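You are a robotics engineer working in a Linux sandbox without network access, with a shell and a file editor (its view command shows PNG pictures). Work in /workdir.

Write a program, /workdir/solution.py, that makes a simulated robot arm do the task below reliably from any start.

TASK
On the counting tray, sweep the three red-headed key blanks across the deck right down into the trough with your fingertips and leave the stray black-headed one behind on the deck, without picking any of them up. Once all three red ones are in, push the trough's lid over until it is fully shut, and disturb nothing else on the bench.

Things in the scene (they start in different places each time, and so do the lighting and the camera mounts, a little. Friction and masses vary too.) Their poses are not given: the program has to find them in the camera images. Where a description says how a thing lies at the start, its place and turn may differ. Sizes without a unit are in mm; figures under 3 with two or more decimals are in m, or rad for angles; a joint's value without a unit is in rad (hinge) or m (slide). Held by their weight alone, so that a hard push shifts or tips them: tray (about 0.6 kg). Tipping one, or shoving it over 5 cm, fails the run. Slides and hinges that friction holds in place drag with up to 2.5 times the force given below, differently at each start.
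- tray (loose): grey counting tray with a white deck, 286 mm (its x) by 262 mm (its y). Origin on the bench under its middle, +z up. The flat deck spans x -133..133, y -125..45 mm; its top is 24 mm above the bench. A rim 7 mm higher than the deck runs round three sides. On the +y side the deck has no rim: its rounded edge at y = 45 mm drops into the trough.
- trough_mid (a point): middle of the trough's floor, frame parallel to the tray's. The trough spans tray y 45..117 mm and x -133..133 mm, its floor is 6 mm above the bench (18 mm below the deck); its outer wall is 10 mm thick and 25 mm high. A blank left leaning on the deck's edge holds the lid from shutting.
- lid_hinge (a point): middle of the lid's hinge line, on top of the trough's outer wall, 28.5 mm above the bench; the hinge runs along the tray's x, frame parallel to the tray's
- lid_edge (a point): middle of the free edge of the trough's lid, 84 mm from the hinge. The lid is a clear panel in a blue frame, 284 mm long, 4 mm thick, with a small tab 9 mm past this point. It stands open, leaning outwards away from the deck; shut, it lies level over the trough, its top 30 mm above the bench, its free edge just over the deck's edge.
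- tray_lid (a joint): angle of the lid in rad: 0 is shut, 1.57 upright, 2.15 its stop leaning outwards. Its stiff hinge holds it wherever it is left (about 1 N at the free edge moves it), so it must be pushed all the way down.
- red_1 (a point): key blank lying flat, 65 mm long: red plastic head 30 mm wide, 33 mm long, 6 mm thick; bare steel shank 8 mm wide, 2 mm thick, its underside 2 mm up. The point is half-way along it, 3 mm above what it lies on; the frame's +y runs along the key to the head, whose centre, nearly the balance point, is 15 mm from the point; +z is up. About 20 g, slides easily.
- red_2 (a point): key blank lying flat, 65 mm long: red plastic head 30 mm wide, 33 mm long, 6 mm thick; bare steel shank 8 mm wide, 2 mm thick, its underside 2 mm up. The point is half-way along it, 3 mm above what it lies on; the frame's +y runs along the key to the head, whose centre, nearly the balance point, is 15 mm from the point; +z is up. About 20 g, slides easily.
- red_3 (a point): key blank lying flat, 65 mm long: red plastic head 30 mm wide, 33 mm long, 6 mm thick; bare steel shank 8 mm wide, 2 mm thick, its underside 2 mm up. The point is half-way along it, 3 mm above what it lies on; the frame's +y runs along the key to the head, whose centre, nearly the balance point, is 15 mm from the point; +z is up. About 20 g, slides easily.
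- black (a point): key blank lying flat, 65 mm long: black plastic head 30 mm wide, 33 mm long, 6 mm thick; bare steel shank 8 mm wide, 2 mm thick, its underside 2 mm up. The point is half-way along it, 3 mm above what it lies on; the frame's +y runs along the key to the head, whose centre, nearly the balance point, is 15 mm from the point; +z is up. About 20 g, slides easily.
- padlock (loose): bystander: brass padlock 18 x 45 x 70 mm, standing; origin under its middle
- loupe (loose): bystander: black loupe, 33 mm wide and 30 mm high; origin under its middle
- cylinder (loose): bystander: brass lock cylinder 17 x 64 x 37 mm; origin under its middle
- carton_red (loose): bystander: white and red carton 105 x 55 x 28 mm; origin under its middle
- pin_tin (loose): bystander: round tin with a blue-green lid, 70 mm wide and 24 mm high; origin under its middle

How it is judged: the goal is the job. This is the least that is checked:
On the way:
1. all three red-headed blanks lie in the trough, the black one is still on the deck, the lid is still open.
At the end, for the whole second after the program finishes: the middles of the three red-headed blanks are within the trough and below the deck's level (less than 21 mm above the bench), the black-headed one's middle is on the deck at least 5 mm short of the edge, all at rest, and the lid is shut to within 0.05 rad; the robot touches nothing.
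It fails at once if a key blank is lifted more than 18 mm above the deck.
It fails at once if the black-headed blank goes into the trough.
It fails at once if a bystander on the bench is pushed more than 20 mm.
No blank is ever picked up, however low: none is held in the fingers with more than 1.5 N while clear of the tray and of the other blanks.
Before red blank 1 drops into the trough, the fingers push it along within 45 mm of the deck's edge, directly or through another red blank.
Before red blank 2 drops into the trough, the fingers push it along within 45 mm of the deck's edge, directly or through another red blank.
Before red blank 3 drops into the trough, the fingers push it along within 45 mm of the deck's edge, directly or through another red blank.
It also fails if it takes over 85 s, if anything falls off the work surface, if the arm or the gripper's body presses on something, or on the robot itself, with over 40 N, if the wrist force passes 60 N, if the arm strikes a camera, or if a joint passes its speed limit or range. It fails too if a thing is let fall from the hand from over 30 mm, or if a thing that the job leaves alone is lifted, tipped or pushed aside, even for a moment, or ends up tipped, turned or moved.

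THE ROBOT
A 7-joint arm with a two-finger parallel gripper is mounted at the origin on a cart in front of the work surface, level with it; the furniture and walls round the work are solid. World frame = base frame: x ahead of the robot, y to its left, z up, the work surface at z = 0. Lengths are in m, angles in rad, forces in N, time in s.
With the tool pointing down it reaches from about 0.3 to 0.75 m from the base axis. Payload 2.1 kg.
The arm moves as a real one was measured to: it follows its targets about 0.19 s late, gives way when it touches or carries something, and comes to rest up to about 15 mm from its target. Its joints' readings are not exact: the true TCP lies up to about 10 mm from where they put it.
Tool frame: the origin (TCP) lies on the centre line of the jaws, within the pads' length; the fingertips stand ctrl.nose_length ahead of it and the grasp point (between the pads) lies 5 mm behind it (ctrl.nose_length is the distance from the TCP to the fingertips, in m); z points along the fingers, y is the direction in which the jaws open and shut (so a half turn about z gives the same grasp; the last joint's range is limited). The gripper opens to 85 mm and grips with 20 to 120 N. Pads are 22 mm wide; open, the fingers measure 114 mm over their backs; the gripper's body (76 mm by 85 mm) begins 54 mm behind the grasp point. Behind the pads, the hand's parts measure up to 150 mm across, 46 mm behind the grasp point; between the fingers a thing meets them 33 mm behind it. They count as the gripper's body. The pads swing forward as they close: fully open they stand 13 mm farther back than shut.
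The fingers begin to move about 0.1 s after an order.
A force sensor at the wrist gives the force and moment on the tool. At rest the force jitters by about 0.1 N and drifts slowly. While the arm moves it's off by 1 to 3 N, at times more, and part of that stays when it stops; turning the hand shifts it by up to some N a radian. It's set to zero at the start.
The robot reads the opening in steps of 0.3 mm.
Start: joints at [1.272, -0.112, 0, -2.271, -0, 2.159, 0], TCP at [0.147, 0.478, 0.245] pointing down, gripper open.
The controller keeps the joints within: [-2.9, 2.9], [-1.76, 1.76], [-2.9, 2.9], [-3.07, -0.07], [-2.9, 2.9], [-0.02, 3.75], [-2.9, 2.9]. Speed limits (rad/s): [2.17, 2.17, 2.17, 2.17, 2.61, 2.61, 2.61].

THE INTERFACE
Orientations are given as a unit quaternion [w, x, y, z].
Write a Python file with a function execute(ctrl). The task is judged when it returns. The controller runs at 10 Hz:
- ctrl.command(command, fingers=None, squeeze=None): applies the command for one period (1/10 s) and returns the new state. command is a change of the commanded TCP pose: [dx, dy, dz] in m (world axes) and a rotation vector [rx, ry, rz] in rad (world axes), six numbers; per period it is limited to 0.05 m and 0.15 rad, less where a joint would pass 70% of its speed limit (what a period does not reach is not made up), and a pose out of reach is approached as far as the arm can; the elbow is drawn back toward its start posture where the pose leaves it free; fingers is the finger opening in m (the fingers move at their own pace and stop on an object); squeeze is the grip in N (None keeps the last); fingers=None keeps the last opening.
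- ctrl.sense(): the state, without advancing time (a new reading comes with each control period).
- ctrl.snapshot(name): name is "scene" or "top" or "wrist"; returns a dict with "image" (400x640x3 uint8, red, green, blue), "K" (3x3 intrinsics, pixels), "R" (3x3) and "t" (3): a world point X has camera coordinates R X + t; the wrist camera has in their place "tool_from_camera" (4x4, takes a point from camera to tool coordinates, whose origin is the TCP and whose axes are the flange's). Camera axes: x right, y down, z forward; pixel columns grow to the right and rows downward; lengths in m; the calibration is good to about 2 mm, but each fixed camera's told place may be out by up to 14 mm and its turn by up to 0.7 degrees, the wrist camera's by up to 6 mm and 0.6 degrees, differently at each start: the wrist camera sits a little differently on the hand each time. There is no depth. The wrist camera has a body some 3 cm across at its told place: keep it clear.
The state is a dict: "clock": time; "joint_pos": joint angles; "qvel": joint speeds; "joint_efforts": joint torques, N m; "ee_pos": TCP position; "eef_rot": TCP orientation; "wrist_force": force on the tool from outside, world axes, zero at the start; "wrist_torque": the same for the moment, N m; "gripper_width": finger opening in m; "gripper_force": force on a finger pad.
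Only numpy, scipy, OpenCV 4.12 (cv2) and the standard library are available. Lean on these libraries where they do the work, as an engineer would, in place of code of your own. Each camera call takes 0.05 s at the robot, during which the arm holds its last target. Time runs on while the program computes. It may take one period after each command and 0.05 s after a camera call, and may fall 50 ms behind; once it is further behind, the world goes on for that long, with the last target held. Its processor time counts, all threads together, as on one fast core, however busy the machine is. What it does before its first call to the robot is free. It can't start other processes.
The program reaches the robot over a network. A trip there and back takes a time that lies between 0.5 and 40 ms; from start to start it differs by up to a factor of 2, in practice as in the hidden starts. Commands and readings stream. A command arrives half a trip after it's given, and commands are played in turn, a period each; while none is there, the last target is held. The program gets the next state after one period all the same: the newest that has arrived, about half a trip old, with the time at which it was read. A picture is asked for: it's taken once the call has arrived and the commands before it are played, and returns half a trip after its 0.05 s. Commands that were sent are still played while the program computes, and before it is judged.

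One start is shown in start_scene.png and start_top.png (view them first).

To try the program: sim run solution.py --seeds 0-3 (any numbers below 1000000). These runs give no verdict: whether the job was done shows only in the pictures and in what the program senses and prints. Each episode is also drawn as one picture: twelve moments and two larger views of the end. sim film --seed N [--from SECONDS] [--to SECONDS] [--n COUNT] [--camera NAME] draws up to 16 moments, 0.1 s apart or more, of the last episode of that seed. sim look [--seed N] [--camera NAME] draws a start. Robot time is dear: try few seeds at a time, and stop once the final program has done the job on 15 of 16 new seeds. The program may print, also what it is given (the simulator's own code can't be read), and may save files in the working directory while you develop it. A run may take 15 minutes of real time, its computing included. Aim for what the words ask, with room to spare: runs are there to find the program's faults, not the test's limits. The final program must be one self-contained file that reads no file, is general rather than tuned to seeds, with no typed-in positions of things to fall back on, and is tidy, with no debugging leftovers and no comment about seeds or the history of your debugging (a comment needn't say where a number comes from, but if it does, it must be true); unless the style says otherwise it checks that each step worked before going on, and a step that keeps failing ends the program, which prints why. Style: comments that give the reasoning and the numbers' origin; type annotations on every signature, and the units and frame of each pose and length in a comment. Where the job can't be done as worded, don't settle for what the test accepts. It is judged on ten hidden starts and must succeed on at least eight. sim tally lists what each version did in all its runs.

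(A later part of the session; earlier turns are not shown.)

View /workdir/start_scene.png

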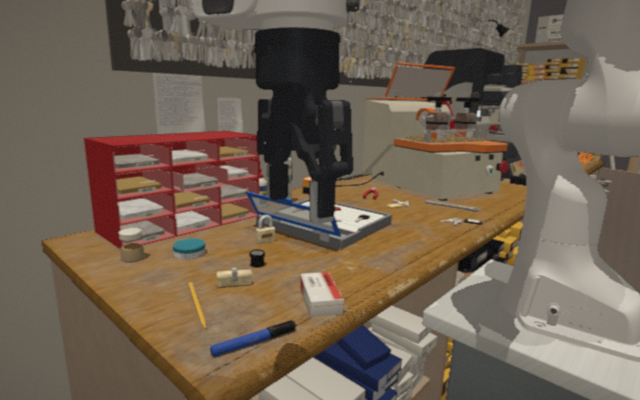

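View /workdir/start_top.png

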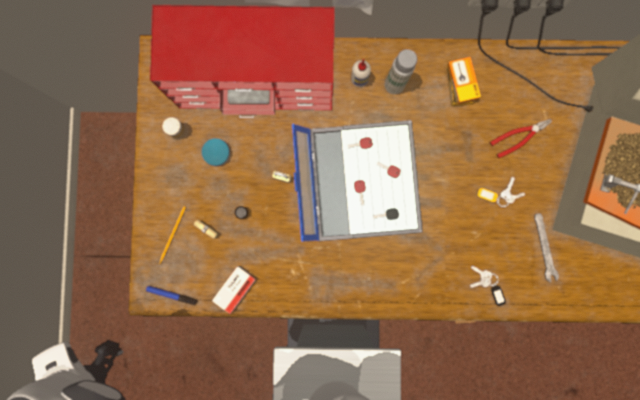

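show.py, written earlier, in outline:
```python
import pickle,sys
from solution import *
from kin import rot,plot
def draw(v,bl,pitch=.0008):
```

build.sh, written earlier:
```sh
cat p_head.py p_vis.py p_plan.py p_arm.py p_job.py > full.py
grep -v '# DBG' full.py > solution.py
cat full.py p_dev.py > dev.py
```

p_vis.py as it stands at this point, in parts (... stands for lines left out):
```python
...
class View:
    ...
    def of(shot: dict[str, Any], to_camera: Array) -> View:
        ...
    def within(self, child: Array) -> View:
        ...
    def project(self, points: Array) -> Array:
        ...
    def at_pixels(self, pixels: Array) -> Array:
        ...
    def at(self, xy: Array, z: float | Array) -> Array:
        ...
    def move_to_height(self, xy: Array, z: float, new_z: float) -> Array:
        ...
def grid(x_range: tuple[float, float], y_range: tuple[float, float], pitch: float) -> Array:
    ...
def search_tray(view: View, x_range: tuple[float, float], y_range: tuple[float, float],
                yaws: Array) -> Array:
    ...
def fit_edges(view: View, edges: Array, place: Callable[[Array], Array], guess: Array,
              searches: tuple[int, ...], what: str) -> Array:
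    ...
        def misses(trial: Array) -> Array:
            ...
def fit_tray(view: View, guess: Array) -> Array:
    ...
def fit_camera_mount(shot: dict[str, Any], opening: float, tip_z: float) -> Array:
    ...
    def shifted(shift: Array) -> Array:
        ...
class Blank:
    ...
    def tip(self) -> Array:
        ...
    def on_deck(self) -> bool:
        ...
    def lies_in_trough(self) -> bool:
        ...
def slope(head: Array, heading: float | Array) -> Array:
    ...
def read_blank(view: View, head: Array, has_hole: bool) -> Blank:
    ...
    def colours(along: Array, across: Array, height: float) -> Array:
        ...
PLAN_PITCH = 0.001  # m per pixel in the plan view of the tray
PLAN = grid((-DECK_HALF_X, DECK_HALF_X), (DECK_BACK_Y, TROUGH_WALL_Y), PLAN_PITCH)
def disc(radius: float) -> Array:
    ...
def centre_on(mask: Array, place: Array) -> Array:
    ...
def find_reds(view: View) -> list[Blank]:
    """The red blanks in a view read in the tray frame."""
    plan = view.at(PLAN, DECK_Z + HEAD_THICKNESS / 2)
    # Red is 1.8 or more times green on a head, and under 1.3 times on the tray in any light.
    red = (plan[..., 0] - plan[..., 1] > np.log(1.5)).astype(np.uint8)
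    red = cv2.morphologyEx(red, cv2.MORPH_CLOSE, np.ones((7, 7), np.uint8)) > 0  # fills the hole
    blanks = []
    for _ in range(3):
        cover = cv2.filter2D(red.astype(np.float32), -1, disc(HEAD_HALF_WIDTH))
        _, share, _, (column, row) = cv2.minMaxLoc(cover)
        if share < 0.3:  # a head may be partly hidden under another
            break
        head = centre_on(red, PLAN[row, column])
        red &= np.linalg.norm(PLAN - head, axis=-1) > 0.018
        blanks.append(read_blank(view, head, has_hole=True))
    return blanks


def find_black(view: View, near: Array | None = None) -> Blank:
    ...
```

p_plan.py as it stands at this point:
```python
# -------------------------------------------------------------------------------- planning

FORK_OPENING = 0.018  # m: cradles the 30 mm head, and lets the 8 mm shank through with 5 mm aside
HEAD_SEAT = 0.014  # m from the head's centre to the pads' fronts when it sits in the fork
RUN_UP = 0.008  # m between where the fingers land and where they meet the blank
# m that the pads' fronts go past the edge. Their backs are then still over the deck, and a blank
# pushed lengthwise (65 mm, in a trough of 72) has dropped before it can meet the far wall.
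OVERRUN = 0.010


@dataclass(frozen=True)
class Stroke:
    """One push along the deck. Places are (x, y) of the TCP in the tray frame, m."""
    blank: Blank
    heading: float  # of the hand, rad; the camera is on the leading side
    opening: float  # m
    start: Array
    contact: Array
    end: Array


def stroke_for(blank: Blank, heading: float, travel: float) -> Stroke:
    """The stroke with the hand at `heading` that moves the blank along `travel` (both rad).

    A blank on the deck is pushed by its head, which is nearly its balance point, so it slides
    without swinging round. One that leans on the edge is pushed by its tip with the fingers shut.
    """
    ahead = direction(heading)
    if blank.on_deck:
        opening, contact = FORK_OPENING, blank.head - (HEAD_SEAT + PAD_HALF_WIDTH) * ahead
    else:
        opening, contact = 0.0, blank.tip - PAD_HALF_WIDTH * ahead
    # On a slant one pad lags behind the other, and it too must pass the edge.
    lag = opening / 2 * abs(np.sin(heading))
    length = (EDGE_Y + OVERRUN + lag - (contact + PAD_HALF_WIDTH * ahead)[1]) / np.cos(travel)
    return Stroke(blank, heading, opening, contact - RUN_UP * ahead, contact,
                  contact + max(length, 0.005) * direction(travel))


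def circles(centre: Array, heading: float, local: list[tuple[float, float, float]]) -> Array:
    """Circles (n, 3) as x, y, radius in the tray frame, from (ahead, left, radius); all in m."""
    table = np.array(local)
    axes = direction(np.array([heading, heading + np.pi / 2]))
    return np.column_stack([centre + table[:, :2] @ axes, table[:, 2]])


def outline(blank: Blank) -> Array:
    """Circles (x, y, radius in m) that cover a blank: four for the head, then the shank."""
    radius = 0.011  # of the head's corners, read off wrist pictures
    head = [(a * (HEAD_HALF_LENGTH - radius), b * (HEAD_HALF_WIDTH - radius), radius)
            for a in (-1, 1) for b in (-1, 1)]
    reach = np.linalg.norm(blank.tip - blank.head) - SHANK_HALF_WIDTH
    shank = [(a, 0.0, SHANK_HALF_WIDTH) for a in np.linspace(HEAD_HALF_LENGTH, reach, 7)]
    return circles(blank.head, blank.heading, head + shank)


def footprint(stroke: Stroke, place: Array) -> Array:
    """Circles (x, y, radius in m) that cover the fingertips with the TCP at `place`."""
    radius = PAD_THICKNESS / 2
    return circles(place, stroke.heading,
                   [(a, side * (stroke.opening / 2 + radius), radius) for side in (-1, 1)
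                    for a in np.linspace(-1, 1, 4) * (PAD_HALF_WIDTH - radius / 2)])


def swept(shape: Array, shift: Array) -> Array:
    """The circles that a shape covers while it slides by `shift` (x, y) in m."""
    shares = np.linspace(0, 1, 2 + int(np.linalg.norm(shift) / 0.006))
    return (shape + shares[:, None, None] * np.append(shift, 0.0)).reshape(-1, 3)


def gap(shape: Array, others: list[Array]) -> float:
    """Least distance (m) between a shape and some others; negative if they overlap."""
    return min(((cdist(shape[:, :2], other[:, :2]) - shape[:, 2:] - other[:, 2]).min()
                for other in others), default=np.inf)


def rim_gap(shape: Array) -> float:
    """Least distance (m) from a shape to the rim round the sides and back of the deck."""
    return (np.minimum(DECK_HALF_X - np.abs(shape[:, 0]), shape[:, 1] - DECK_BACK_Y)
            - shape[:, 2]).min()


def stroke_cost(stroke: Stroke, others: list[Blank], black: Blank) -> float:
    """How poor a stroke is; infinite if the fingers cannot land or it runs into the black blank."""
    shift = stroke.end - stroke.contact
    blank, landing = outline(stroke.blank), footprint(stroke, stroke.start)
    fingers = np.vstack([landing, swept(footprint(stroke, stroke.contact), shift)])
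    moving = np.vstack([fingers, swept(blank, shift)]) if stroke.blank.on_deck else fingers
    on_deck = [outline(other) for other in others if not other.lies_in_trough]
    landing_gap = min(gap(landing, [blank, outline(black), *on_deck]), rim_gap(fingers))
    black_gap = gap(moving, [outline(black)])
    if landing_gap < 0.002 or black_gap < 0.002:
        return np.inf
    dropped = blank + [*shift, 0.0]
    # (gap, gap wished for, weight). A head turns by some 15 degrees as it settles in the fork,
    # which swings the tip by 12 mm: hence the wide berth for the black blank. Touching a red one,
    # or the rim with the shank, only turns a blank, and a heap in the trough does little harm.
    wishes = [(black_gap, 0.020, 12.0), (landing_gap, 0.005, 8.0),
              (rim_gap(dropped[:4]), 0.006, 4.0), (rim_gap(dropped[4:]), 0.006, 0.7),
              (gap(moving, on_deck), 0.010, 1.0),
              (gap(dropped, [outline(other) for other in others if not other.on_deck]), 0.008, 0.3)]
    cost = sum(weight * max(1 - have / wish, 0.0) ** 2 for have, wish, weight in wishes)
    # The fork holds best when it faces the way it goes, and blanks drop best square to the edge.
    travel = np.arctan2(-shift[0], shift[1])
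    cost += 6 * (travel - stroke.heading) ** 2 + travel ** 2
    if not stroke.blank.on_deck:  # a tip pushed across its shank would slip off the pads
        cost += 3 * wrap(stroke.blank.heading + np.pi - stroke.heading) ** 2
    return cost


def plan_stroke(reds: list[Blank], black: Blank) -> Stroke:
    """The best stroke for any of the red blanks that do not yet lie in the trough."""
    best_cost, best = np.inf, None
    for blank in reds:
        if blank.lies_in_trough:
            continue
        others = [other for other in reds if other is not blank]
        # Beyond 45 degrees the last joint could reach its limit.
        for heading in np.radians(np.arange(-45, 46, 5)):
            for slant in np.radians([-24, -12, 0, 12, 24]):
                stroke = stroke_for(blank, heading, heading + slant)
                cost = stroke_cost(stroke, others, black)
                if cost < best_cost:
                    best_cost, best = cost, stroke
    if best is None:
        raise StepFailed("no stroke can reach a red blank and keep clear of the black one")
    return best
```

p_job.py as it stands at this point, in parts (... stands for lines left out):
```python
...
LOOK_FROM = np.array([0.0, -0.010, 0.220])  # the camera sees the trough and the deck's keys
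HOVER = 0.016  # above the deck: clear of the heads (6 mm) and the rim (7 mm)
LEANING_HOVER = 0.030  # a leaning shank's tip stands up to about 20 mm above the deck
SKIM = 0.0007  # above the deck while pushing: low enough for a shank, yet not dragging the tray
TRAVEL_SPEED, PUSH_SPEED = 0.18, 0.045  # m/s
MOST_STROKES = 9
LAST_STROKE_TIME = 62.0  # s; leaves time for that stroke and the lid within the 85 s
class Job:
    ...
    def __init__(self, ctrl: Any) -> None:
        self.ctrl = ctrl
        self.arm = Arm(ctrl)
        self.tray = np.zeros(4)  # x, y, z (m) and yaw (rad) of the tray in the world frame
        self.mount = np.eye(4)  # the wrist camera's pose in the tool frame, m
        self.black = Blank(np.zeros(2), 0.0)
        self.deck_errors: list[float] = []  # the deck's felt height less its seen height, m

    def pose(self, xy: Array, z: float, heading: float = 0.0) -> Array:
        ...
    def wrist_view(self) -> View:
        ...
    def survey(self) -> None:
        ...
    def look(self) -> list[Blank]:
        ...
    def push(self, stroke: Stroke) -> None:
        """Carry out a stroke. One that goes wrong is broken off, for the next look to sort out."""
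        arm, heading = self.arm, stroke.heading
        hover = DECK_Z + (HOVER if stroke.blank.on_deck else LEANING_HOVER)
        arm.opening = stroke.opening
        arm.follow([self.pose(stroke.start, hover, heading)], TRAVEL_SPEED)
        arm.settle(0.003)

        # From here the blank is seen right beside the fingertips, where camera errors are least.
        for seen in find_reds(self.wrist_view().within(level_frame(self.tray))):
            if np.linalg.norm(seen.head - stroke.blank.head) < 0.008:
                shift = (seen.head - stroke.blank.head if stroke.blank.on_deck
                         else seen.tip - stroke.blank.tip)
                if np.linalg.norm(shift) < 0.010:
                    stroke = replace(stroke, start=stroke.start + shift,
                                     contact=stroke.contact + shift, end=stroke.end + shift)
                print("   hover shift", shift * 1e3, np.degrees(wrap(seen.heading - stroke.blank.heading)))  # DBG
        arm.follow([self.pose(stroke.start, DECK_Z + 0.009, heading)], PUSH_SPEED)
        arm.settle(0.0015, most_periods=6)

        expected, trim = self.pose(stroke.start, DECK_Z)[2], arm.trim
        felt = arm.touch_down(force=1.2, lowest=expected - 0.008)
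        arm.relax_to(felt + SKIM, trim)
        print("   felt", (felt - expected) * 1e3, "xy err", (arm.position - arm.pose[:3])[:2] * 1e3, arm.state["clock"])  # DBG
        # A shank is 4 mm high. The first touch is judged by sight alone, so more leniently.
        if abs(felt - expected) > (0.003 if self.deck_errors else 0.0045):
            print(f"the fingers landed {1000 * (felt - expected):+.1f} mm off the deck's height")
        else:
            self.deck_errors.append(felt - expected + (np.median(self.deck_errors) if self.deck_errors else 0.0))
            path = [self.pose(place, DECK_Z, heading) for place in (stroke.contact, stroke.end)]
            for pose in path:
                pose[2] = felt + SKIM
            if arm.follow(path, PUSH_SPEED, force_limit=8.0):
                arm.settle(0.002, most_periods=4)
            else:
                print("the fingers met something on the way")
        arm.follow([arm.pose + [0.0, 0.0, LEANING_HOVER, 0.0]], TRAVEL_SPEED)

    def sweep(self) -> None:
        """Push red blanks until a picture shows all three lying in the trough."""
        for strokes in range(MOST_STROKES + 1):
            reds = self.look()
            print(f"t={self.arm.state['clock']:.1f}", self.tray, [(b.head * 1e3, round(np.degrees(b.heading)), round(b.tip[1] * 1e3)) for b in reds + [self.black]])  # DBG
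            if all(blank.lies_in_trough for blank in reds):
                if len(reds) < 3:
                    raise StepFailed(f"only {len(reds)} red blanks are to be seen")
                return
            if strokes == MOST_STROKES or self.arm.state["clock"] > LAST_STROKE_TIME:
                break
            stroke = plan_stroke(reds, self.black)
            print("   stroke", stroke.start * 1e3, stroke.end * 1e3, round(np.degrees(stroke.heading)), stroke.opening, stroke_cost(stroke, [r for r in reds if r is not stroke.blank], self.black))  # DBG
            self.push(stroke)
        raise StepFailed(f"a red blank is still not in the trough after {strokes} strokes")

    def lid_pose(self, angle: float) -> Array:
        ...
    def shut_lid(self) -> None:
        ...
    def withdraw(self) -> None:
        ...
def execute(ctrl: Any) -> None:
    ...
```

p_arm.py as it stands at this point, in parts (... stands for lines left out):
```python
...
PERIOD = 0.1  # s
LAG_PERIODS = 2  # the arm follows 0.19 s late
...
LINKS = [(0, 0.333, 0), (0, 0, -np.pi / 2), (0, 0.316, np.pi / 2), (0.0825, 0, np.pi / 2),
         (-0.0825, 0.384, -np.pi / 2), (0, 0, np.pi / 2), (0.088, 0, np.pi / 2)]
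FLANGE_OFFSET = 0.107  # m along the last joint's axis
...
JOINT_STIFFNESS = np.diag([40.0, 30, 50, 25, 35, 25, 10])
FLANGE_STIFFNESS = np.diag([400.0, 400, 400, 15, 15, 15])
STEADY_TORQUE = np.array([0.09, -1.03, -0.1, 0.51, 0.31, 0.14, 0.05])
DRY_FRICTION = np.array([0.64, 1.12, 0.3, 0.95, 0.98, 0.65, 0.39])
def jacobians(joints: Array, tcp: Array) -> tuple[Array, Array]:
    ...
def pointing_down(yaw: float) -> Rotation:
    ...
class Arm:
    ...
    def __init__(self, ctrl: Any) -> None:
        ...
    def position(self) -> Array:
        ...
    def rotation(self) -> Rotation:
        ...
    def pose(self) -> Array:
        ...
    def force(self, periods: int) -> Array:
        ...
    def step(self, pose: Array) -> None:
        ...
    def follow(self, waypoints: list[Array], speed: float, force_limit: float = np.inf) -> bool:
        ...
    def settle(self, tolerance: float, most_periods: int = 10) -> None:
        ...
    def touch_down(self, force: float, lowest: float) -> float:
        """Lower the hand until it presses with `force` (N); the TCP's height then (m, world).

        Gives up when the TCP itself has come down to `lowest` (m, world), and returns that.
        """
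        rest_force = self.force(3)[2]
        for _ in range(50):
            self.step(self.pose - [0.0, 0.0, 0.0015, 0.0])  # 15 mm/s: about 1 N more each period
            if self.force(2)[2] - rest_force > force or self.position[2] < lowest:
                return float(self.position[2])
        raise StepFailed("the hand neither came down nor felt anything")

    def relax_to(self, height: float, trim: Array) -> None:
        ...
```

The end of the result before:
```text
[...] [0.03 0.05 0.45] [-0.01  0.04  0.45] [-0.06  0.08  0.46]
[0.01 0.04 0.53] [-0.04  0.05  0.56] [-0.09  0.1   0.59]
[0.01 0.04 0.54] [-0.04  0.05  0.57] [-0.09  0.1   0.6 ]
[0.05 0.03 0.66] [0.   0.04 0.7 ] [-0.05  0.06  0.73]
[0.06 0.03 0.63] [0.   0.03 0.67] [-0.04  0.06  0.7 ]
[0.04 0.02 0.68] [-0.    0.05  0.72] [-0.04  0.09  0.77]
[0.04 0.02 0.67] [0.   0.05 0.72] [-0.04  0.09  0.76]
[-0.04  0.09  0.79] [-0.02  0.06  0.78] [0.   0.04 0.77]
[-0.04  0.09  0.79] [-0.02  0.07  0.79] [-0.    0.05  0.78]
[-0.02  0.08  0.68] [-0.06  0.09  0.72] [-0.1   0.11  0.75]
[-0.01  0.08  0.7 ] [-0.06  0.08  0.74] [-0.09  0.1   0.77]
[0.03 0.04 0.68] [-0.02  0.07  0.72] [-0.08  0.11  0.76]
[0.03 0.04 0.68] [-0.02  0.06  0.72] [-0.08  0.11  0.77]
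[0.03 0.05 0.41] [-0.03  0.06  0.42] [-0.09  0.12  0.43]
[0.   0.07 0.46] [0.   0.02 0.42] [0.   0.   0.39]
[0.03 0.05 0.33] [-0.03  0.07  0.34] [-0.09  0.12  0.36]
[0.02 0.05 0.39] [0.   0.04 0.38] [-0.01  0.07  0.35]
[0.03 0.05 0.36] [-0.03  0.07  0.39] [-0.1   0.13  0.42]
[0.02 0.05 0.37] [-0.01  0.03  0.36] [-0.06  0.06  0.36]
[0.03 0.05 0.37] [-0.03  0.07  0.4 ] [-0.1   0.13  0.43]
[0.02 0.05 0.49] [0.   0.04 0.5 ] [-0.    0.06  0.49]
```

```bash
cd /workdir; python3 - <<'E'
def sub(f,a,b):
    s=open(f).read(); assert a in s,a; open(f,'w').write(s.replace(a,b))
sub('p_vis.py','''    # Red is 1.8 or more times green on a head, and under 1.3 times on the tray in any light.
    red = (plan[..., 0] - plan[..., 1] > np.log(1.5)).astype(np.uint8)
''','''    # Log red over green, less the light's own tint, measured above 0.3 on heads (even in glare)
    # and below 0.1 on the rest of the tray.
    redness = cv2.blur(plan[..., 0] - plan[..., 1], (3, 3))
    red = (redness - np.median(redness) > 0.22).astype(np.uint8)
''')
sub('p_plan.py','''def plan_stroke(reds: list[Blank], black: Blank) -> Stroke:
    """The best stroke for any of the red blanks that do not yet lie in the trough."""
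    best_cost, best = np.inf, None
    for blank in reds:
        if blank.lies_in_trough:
            continue
''','''def plan_stroke(pending: list[Blank], reds: list[Blank], black: Blank) -> Stroke:
    """The best stroke for any of the pending ones among the red blanks."""
    best_cost, best = np.inf, None
    for blank in pending:
''')
sub('p_job.py','''            if all(blank.lies_in_trough for blank in reds):
''','''            pending = [blank for blank in reds if not self.is_down(blank)]
            if not pending:
''')
sub('p_job.py','plan_stroke(reds, self.black)','plan_stroke(pending, reds, self.black)')
sub('p_job.py','''    def sweep(self)''','''    def is_down(self, blank: Blank) -> bool:
        """Whether a red blank lies in the trough.

        Seen from above, a tip lying against the trough's side looks like one hanging on the edge.
        It must be the former if the shut fingers have already skimmed over that spot.
        """
        skimmed = any(np.linalg.norm(blank.tip - end) < 0.010 for end in self.tip_stroke_ends)
        return blank.lies_in_trough or (not blank.on_deck and skimmed
                                        and blank.tip[1] > EDGE_Y - 0.004)

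    def sweep(self)''')
sub('p_job.py','''                arm.settle(0.002, most_periods=4)
            else:
''','''                arm.settle(0.002, most_periods=4)
                if not stroke.blank.on_deck:
                    self.tip_stroke_ends.append(stroke.end)
            else:
''')
sub('p_job.py','''        self.deck_errors: list[float] = []  # the deck's felt height less its seen height, m
''','''        self.deck_errors: list[float] = []  # the deck's felt height less its seen height, m
        self.tip_stroke_ends: list[Array] = []  # (x, y) in the tray frame, m
''')
sub('p_arm.py','0.0015, 0.0])  # 15 mm/s: about 1 N more each period','0.0012, 0.0])  # 12 mm/s keeps the bump small')
E
cat > go.sh <<'E'
sh build.sh; sim run dev.py --seeds $1 | sed 's/array//g' | tee out.txt; python3 show.py $(awk '/^ *log /{print $2}' out.txt)
E
sh go.sh 11,23,32,33
```

View /workdir/m.png

View /workdir/m2.png

```text
seed 11: ran (42.85 s, 0.88 s of it while the program computed)
  peaks (forces smoothed over 0.04 s; joint_speed as a share of its limit): {'wrist_N': 7.95, 'joint_speed': 0.34}
  printed:
    t=5.8 [0.5873 -0.1521 -0.0001 -0.2852] [(([-29.0, -16.4]), -74, -3), (([-83.6, -42.2]), 20, 3), (([31.5, -50.3]), -156, -95), (([95.7, -21.7]), 2, 27)]
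       stroke [-29.0 -49.4] [-29.0 44.0] 0 0.018 0.0
       hover shift [-4.2 3.2] 0.0
       felt 1.4983094829557897 xy err [0.8 0.5710] 9.3167
    t=13.6 [0.5874 -0.1522 0.0002 -0.2860] [(([-83.6, -42.1]), 20, 3), (([-29.5, 60.6]), -94, 57), (([31.5, -50.2]), -154, -94), (([95.6, -21.6]), 2, 27)]
       stroke [-83.6 -75.1] [-83.6 44.0] 0 0.018 0.0
       hover shift [-4.7 2.8] 2.0000000000000027
       felt -0.42525431508736583 xy err [0.3549 0.6613] 17.2667
    t=22.2 [0.5874 -0.1520 -0.0002 -0.2857] [(([-29.5, 60.6]), -94, 57), (([31.6, -50.2]), -154, -94), (([-84.2, 64.7]), 18, 111), (([95.7, -21.6]), 2, 27)]
       stroke [15.1 -78.8] [31.9 50.0] -30 0.018 1.2513272729357743
       hover shift [-5.9 2.2] 0.0
       felt 0.34440599277073963 xy err [-0.0709 0.6676] 25.95
    t=31.1 [0.5875 -0.1520 -0.0001 -0.2861] [(([-29.6, 60.5]), -94, 57), (([40.0, 71.5]), -108, 57), (([-84.3, 64.6]), 18, 111), (([95.7, -21.7]), 2, 27)]
       lid -1.1080471466970305
    done: three red blanks in the trough, the black one on the deck, the lid shut
    log 35158
seed 23: ran (48.21 s, 0.92 s of it while the program computed)
  peaks (forces smoothed over 0.04 s; joint_speed as a share of its limit): {'wrist_N': 7.52, 'joint_speed': 0.31}
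  printed:
    t=5.4 [0.5574 -0.1364 0.0009 -0.2376] [(([92.7, -18.5]), -4, 30), (([33.1, -45.4]), -10, 2), (([-9.5, 4.1]), 170, -44), (([-53.2, -83.6]), 108, -99)]
       stroke [92.7 -51.5] [92.7 44.0] 0 0.018 0.0
       hover shift [-5.0 3.3] -2.0000000000000027
       felt 0.6284524258876114 xy err [0.0428 1.0] 9.725
    t=14.2 [0.5567 -0.1360 0.0004 -0.2372] [(([33.1, -45.5]), -10, 2), (([-9.4, 4.0]), 170, -44), (([91.6, 63.9]), -14, 111), (([-53.2, -83.5]), 108, -99)]
       stroke [33.1 -78.5] [33.1 44.0] 0 0.018 0.0
       hover shift [-4.0 3.3] 0.0
       felt 0.2907007197827591 xy err [0.3248 0.3400] 17.8667
    t=22.9 [0.5569 -0.1360 0.0006 -0.2374] [(([-9.5, 4.1]), 170, -44), (([91.7, 63.9]), -14, 111), (([31.4, 64.2]), -18, 110), (([-53.2, -83.7]), 108, -99)]
       stroke [-15.2 -28.4] [-16.1 45.7] -10 0.018 0.26440792037486316
       hover shift [-3.8 3.6] 0.0
       felt -0.12199706216694389 xy err [-0.0030 0.0609] 26.5917
    t=30.1 [0.5565 -0.1360 0.0000 -0.2358] [(([91.7, 63.9]), -14, 111), (([-10.2, 62.9]), 174, 19), (([31.6, 64.2]), -18, 110), (([-53.2, -83.6]), 108, -99)]
       stroke [-16.5 0.1881] [-12.6 44.0] -5 0.0 0.008529287754027915
       hover shift [46.6 27.2] 72.0
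       felt 0.25033753093772065 xy err [-0.7 0.0639] 33.6833
    t=36.5 [0.5561 -0.1358 0.0001 -0.2357] [(([91.8, 63.9]), -14, 111), (([31.7, 64.1]), -18, 110), (([-8.9, 93.4]), 170, 46), (([-53.1, -83.7]), 108, -99)]
       lid -0.5267999390181008
    done: three red blanks in the trough, the black one on the deck, the lid shut
    log 1766
seed 32: ran (33.77 s, 1.03 s of it while the program computed)
  peaks (forces smoothed over 0.04 s; joint_speed as a share of its limit): {'wrist_N': 5.22, 'joint_speed': 0.47}
  printed:
    t=5.6 [0.5468 0.0057 0.0013 -0.1154] [(([-2.6, -73.5]), -72, -59), (([89.7, -56.3]), 70, -40), (([-86.3, -81.2]), -4, -33), (([-36.4, -21.4]), 34, 19)]
       stroke [89.7 -89.3] [89.7 44.0] 0 0.018 0.0
       hover shift [-3.6 0.6166] 0.0
       felt 0.22624405534289738 xy err [0.3768 0.2978] 9.8833
    t=15.1 [0.5463 0.0048 0.0009 -0.1172] [(([89.5, 60.1]), 94, 57), (([-86.3, -81.4]), -4, -33), (([-2.3, -72.3]), -68, -54), (([-36.3, -22.2]), 34, 18)]
       stroke [-16.2 -102.2] [54.2 48.8] -25 0.018 1.7607917631925973
       hover shift [-3.1 0.4749] -1.9999999999999774
       felt 0.18106112858290446 xy err [0.1141 0.3834] 18.8667
    t=24.9 [0.5464 0.0051 0.0010 -0.1160] [(([57.0, 65.2]), -100, 57), (([-86.3, -81.4]), -4, -33), (([90.4, 59.3]), 108, 45), (([-36.2, -21.8]), 34, 18)]
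       stroke [32.3 31.3] [48.2 47.2] -45 0.0 3.0649577280871743
       hover shift [-8.1 3.4] 0.0
       felt -0.33227826198255206 xy err [-0.1847 -0.5113] 28.9167
    t=31.9 [0.5464 0.0050 0.0008 -0.1166] [(([57.0, 65.3]), -98, 59), (([-86.3, -81.3]), -4, -33), (([89.8, 59.3]), 108, 45), (([-36.2, -21.6]), 34, 19)]
    stopped: no stroke can reach a red blank and keep clear of the black one
    log 53079
seed 33: ran (46.32 s, 1.03 s of it while the program computed)
  peaks (forces smoothed over 0.04 s; joint_speed as a share of its limit): {'wrist_N': 7.46, 'joint_speed': 0.3}
  printed:
    t=5.3 [0.5306 -0.1764 0.0012 -0.1561] [(([-51.9, -66.2]), 82, -59), (([22.5, -62.0]), -22, -17), (([94.6, -60.7]), 34, -20), (([-25.4, -10.0]), -64, 11)]
       stroke [94.6 -93.7] [94.6 44.0] 0 0.018 0.0
       hover shift [-4.1 2.1] 2.0000000000000027
       felt 0.317842342365475 xy err [-0.3930 -0.4258] 10.0833
    t=15.8 [0.5298 -0.1761 0.0011 -0.1570] [(([-51.9, -66.2]), 80, -58), (([22.6, -62.1]), -22, -17), (([94.5, 64.6]), 44, 99), (([-25.3, -10.1]), -64, 11)]
       stroke [16.8 -94.6] [71.7 45.7] -10 0.018 3.0334655931797108
       hover shift [-2.6 2.1] 0.0
       felt 0.021528778949196636 xy err [0.3357 0.3499] 19.75
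    t=25.4 [0.5296 -0.1760 0.0010 -0.1571] [(([-51.9, -66.2]), 84, -61), (([64.7, 68.2]), -52, 98), (([96.1, 64.5]), 42, 101), (([-25.3, -10.1]), -62, 13)]
       stroke [-43.4 -98.1] [-82.2 46.7] 15 0.018 8.320935625050808
       hover shift [-1.8 1.8] 0.0
       felt -0.1626811976902648 xy err [0.5518 0.1945] 29.1667
    t=34.7 [0.5299 -0.1761 0.0011 -0.1573] [(([64.5, 68.2]), -52, 98), (([-84.1, 63.6]), 102, 54), (([96.0, 64.6]), 42, 101), (([-25.4, -10.1]), -62, 13)]
       lid -1.137444614985328
    done: three red blanks in the trough, the black one on the deck, the lid shut
    log 57798
seed 11 drawn, picture: /workdir/pics/film_13_11.png
seed 23 drawn, picture: /workdir/pics/film_13_23.png
seed 32 drawn, picture: /workdir/pics/film_13_32.png
seed 33 drawn, picture: /workdir/pics/film_13_33.png
4 run
```

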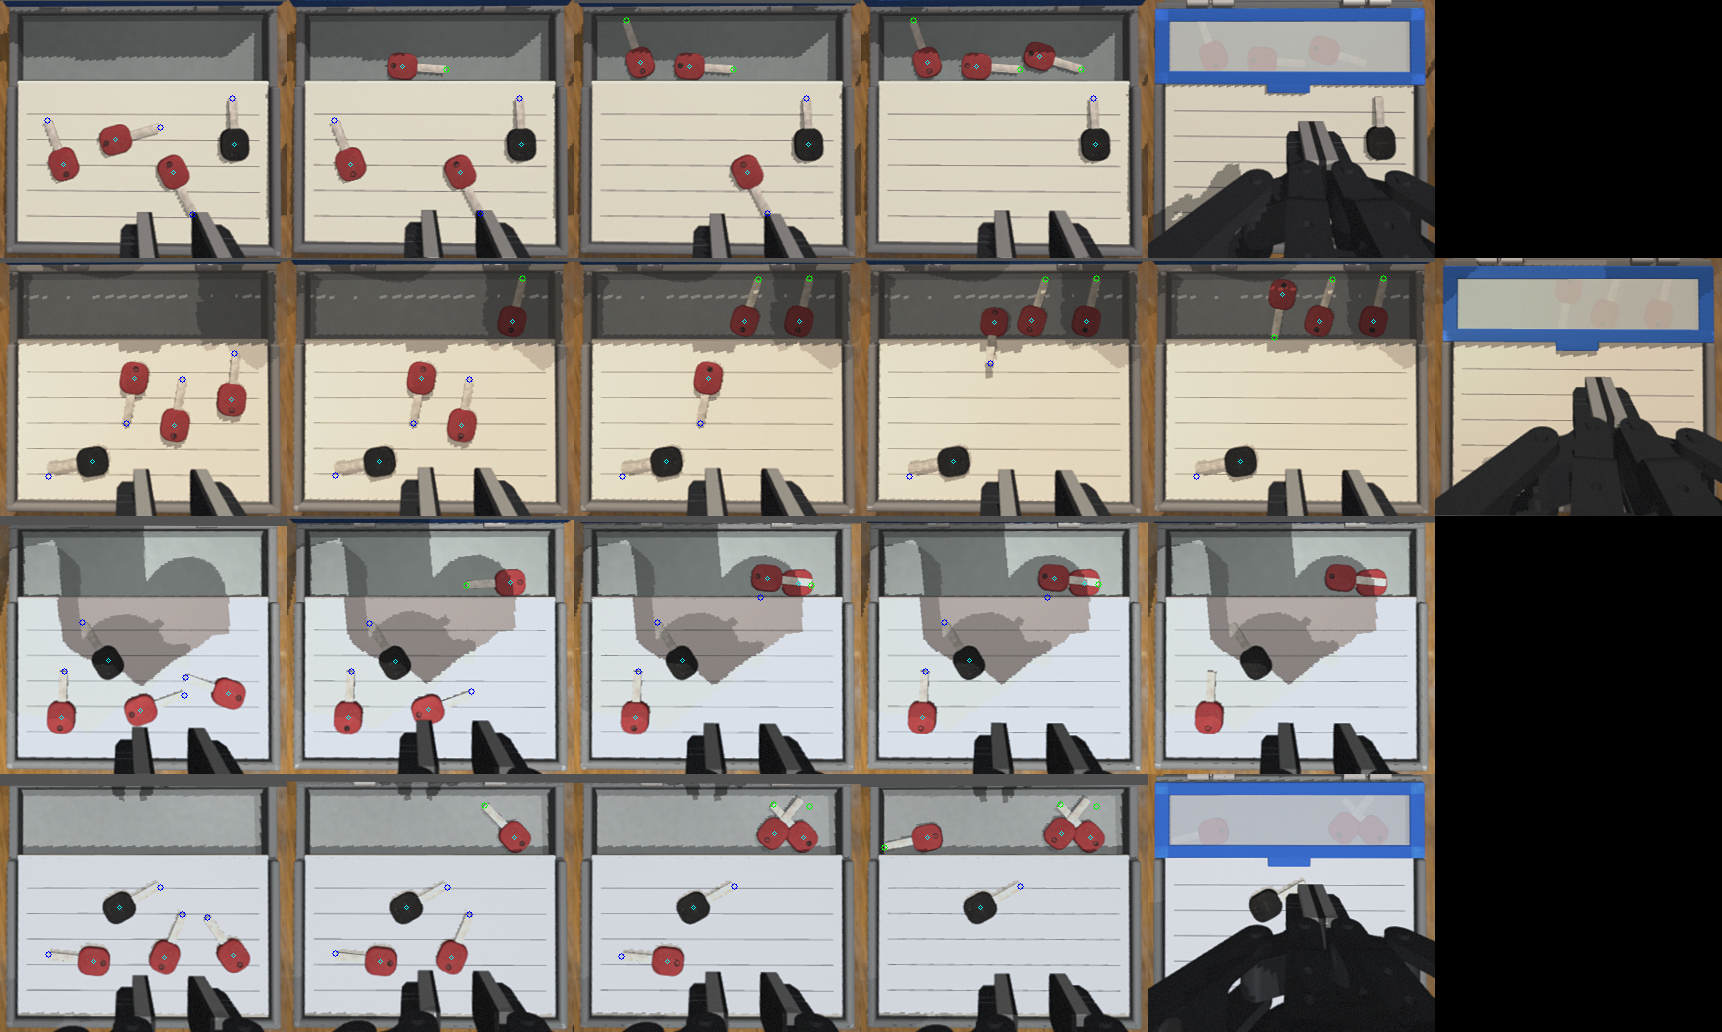

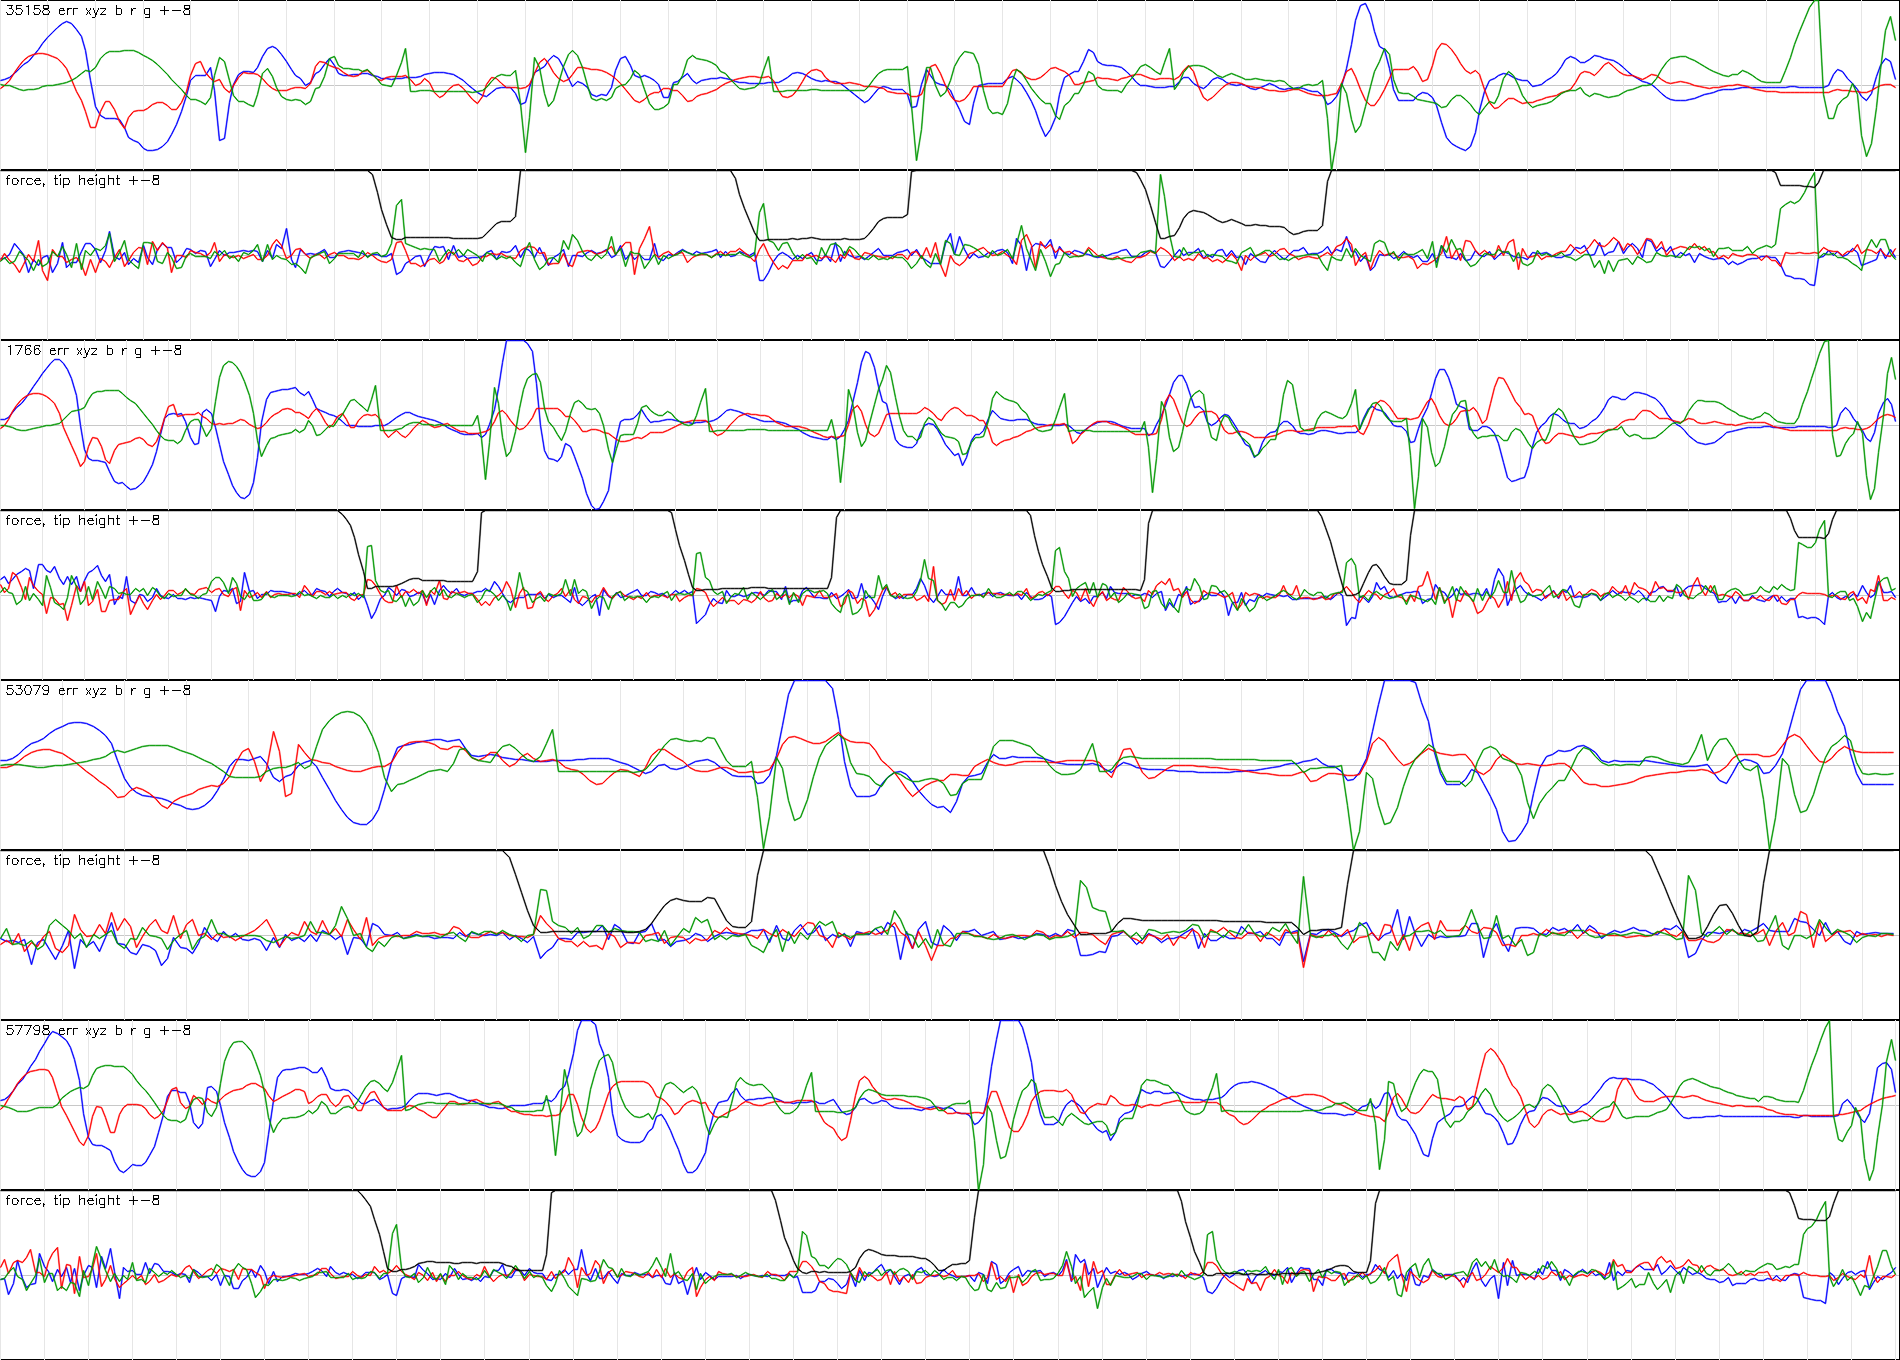

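```bash
cd /workdir; for s in $(seq 100 169); do sim look --seed $s --camera top; done | awk '{print $2}' > l2.txt; cat > lay.py <<'E'
from show import *
top=pickle.load(open('d/p1.pkl','rb'))[0][0]
L=[];ims=[]
for f in open('l.txt').read().split()+open('l2.txt').read().split():
    v=View.of(dict(top,image=cv2.imread(f)[...,::-1]),frame(top['t'],Rotation.from_matrix(top['R'])))
    try:
        p=search_tray(v,(0.3, 0.75), (-0.35, 0.35), np.arange(-0.8, 0.81, 0.04)); k0=find_black(v.within(level_frame(p)))
        p2=fit_edges(v,np.stack([c:=np.array([[-.133,.045,.024],[.133,.045,.024],[.133,-.125,.024],[-.133,-.125,.024]]),np.roll(c,-1,0)],1),level_frame,p,(4,3),'d')
        v=v.within(level_frame(p2)); k=find_black(v); r=[read_blank(v,b.head,False) for b in find_reds(v)]
        assert np.linalg.norm(k.head-k0.head)<.012 and len(r)==3
    except Exception as e: print(f,repr(e)); continue
    L.append((r,k,p2)); ims.append(draw(v,r+[k],.0016)[45:])
pickle.dump(L,open('d/lay.pkl','wb'))
H=np.array([b.head for r,k,p in L for b in r])*1e3; print(len(L),np.sort(H[:,1]).round()[:40],H[:,1].max(),np.abs(H[:,0]).max())
print(np.sort([k.tip[1] for r,k,p in L])[-5:],np.sort([k.head[1] for r,k,p in L])[-5:]); P=np.array([p for r,k,p in L]);print(P.min(0),P.max(0))
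ims+=[ims[0]*0]*(-len(ims)%10); cv2.imwrite('m.png',np.vstack([np.hstack(ims[i:i+10]) for i in range(0,len(ims),10)]))
E
python3 lay.py
cat > idn2.py <<'E'
from show import *
import glob
np.set_printoptions(precision=2,suppress=True,linewidth=160)
Dq=np.diag([4,6,5,5,3,2,1.]);Dx=np.diag([37,37,37,2,2,2.])
for f in sorted(glob.glob('d/r_*')):
    shots,log,looks=pickle.load(open(f,'rb')); E=[];V=[];A_=[];Z=[]
    for i in range(50,len(log)-1):
        s=log[i][3]
        if abs(s['clock']-log[i-2][3]['clock']-.2)>.03 or np.linalg.norm(s['wrist_force']-log[48][3]['wrist_force'])>2: continue
        J,Jf=jacobians(s['joint_pos'],s['ee_pos'])
        e=sum(w*np.r_[log[k][1]-s['ee_pos'],(Rotation.from_rotvec(log[k][2])*rot(s).inv()).as_rotvec()] for k,w in((i,.15),(i-1,.85)))
        E.append((JOINT_STIFFNESS+Jf.T@FLANGE_STIFFNESS@Jf)@np.linalg.pinv(J)@e-(Dq+Jf.T@Dx@Jf)@s['qvel']);V.append(s['qvel']);A_.append((log[i+1][3]['qvel']-log[i-1][3]['qvel'])/.2)
    E,V,A_=map(np.array,(E,V,A_)); o=[]
    for j in range(7):
        m=(np.abs(V[:,j])>0.006)&(np.abs(V).max(1)<.25)
        A=np.c_[np.sign(V[m,j]),np.ones(m.sum()),V[m,j],A_[m][:,[1,3] if j in(1,3,5) else [0,2]]]
        x=np.linalg.lstsq(A,E[m,j],rcond=None)[0]; o.append([*x[:3],np.std(A@x-E[m,j])])
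    o=np.array(o).T; print(f,'F',o[0],'b',o[1],'res',o[3])
E
python3 idn2.py
```

View /workdir/m.png

```text
/workdir/pics/look_72.png StepFailed('the black blank is not to be seen on the deck')
93 [-90. -89. -87. -86. -85. -84. -83. -82. -81. -81. -81. -79. -79. -78.
 -76. -76. -76. -75. -75. -75. -75. -75. -74. -74. -73. -73. -73. -72.
 -72. -71. -70. -69. -68. -68. -68. -67. -67. -67. -67. -67.] 19.22475961538478 106.28366013071886
[0.029061   0.0306821  0.03101842 0.03155404 0.03358021] [0.01332489 0.01365474 0.01430595 0.02063895 0.02349649]
[ 0.41338386 -0.23691599 -0.04805904 -0.30620416] [0.57554413 0.05891606 0.03453409 0.28565308]
d/r_1766.pkl F [0.63 1.26 0.18 0.86 1.04 0.57 0.34] b [-0.03 -1.12 -0.25  0.59  0.31  0.25  0.02] res [0.37 0.27 0.31 0.15 0.15 0.08 0.04]
d/r_35158.pkl F [ 0.49  1.27 -0.02  0.91  0.9   0.59  0.31] b [ 0.02 -1.06 -0.26  0.61  0.21  0.24  0.03] res [0.47 0.28 0.34 0.13 0.14 0.08 0.04]
d/r_53068.pkl F [0.55 1.1  0.13 1.03 1.08 0.58 0.37] b [ 0.05 -0.88 -0.28  0.49  0.26  0.18  0.02] res [0.46 0.24 0.55 0.16 0.16 0.1  0.03]
d/r_53079.pkl F [0.55 1.37 0.3  0.87 1.37 0.6  0.36] b [ 0.53 -1.11 -0.36  0.63  0.53  0.24  0.02] res [0.27 0.22 0.33 0.13 0.17 0.04 0.04]
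d/r_57798.pkl F [0.64 1.26 0.14 0.88 0.99 0.6  0.34] b [-0.04 -0.98 -0.37  0.53  0.31  0.2   0.02] res [0.41 0.26 0.33 0.18 0.2  0.07 0.04]
```

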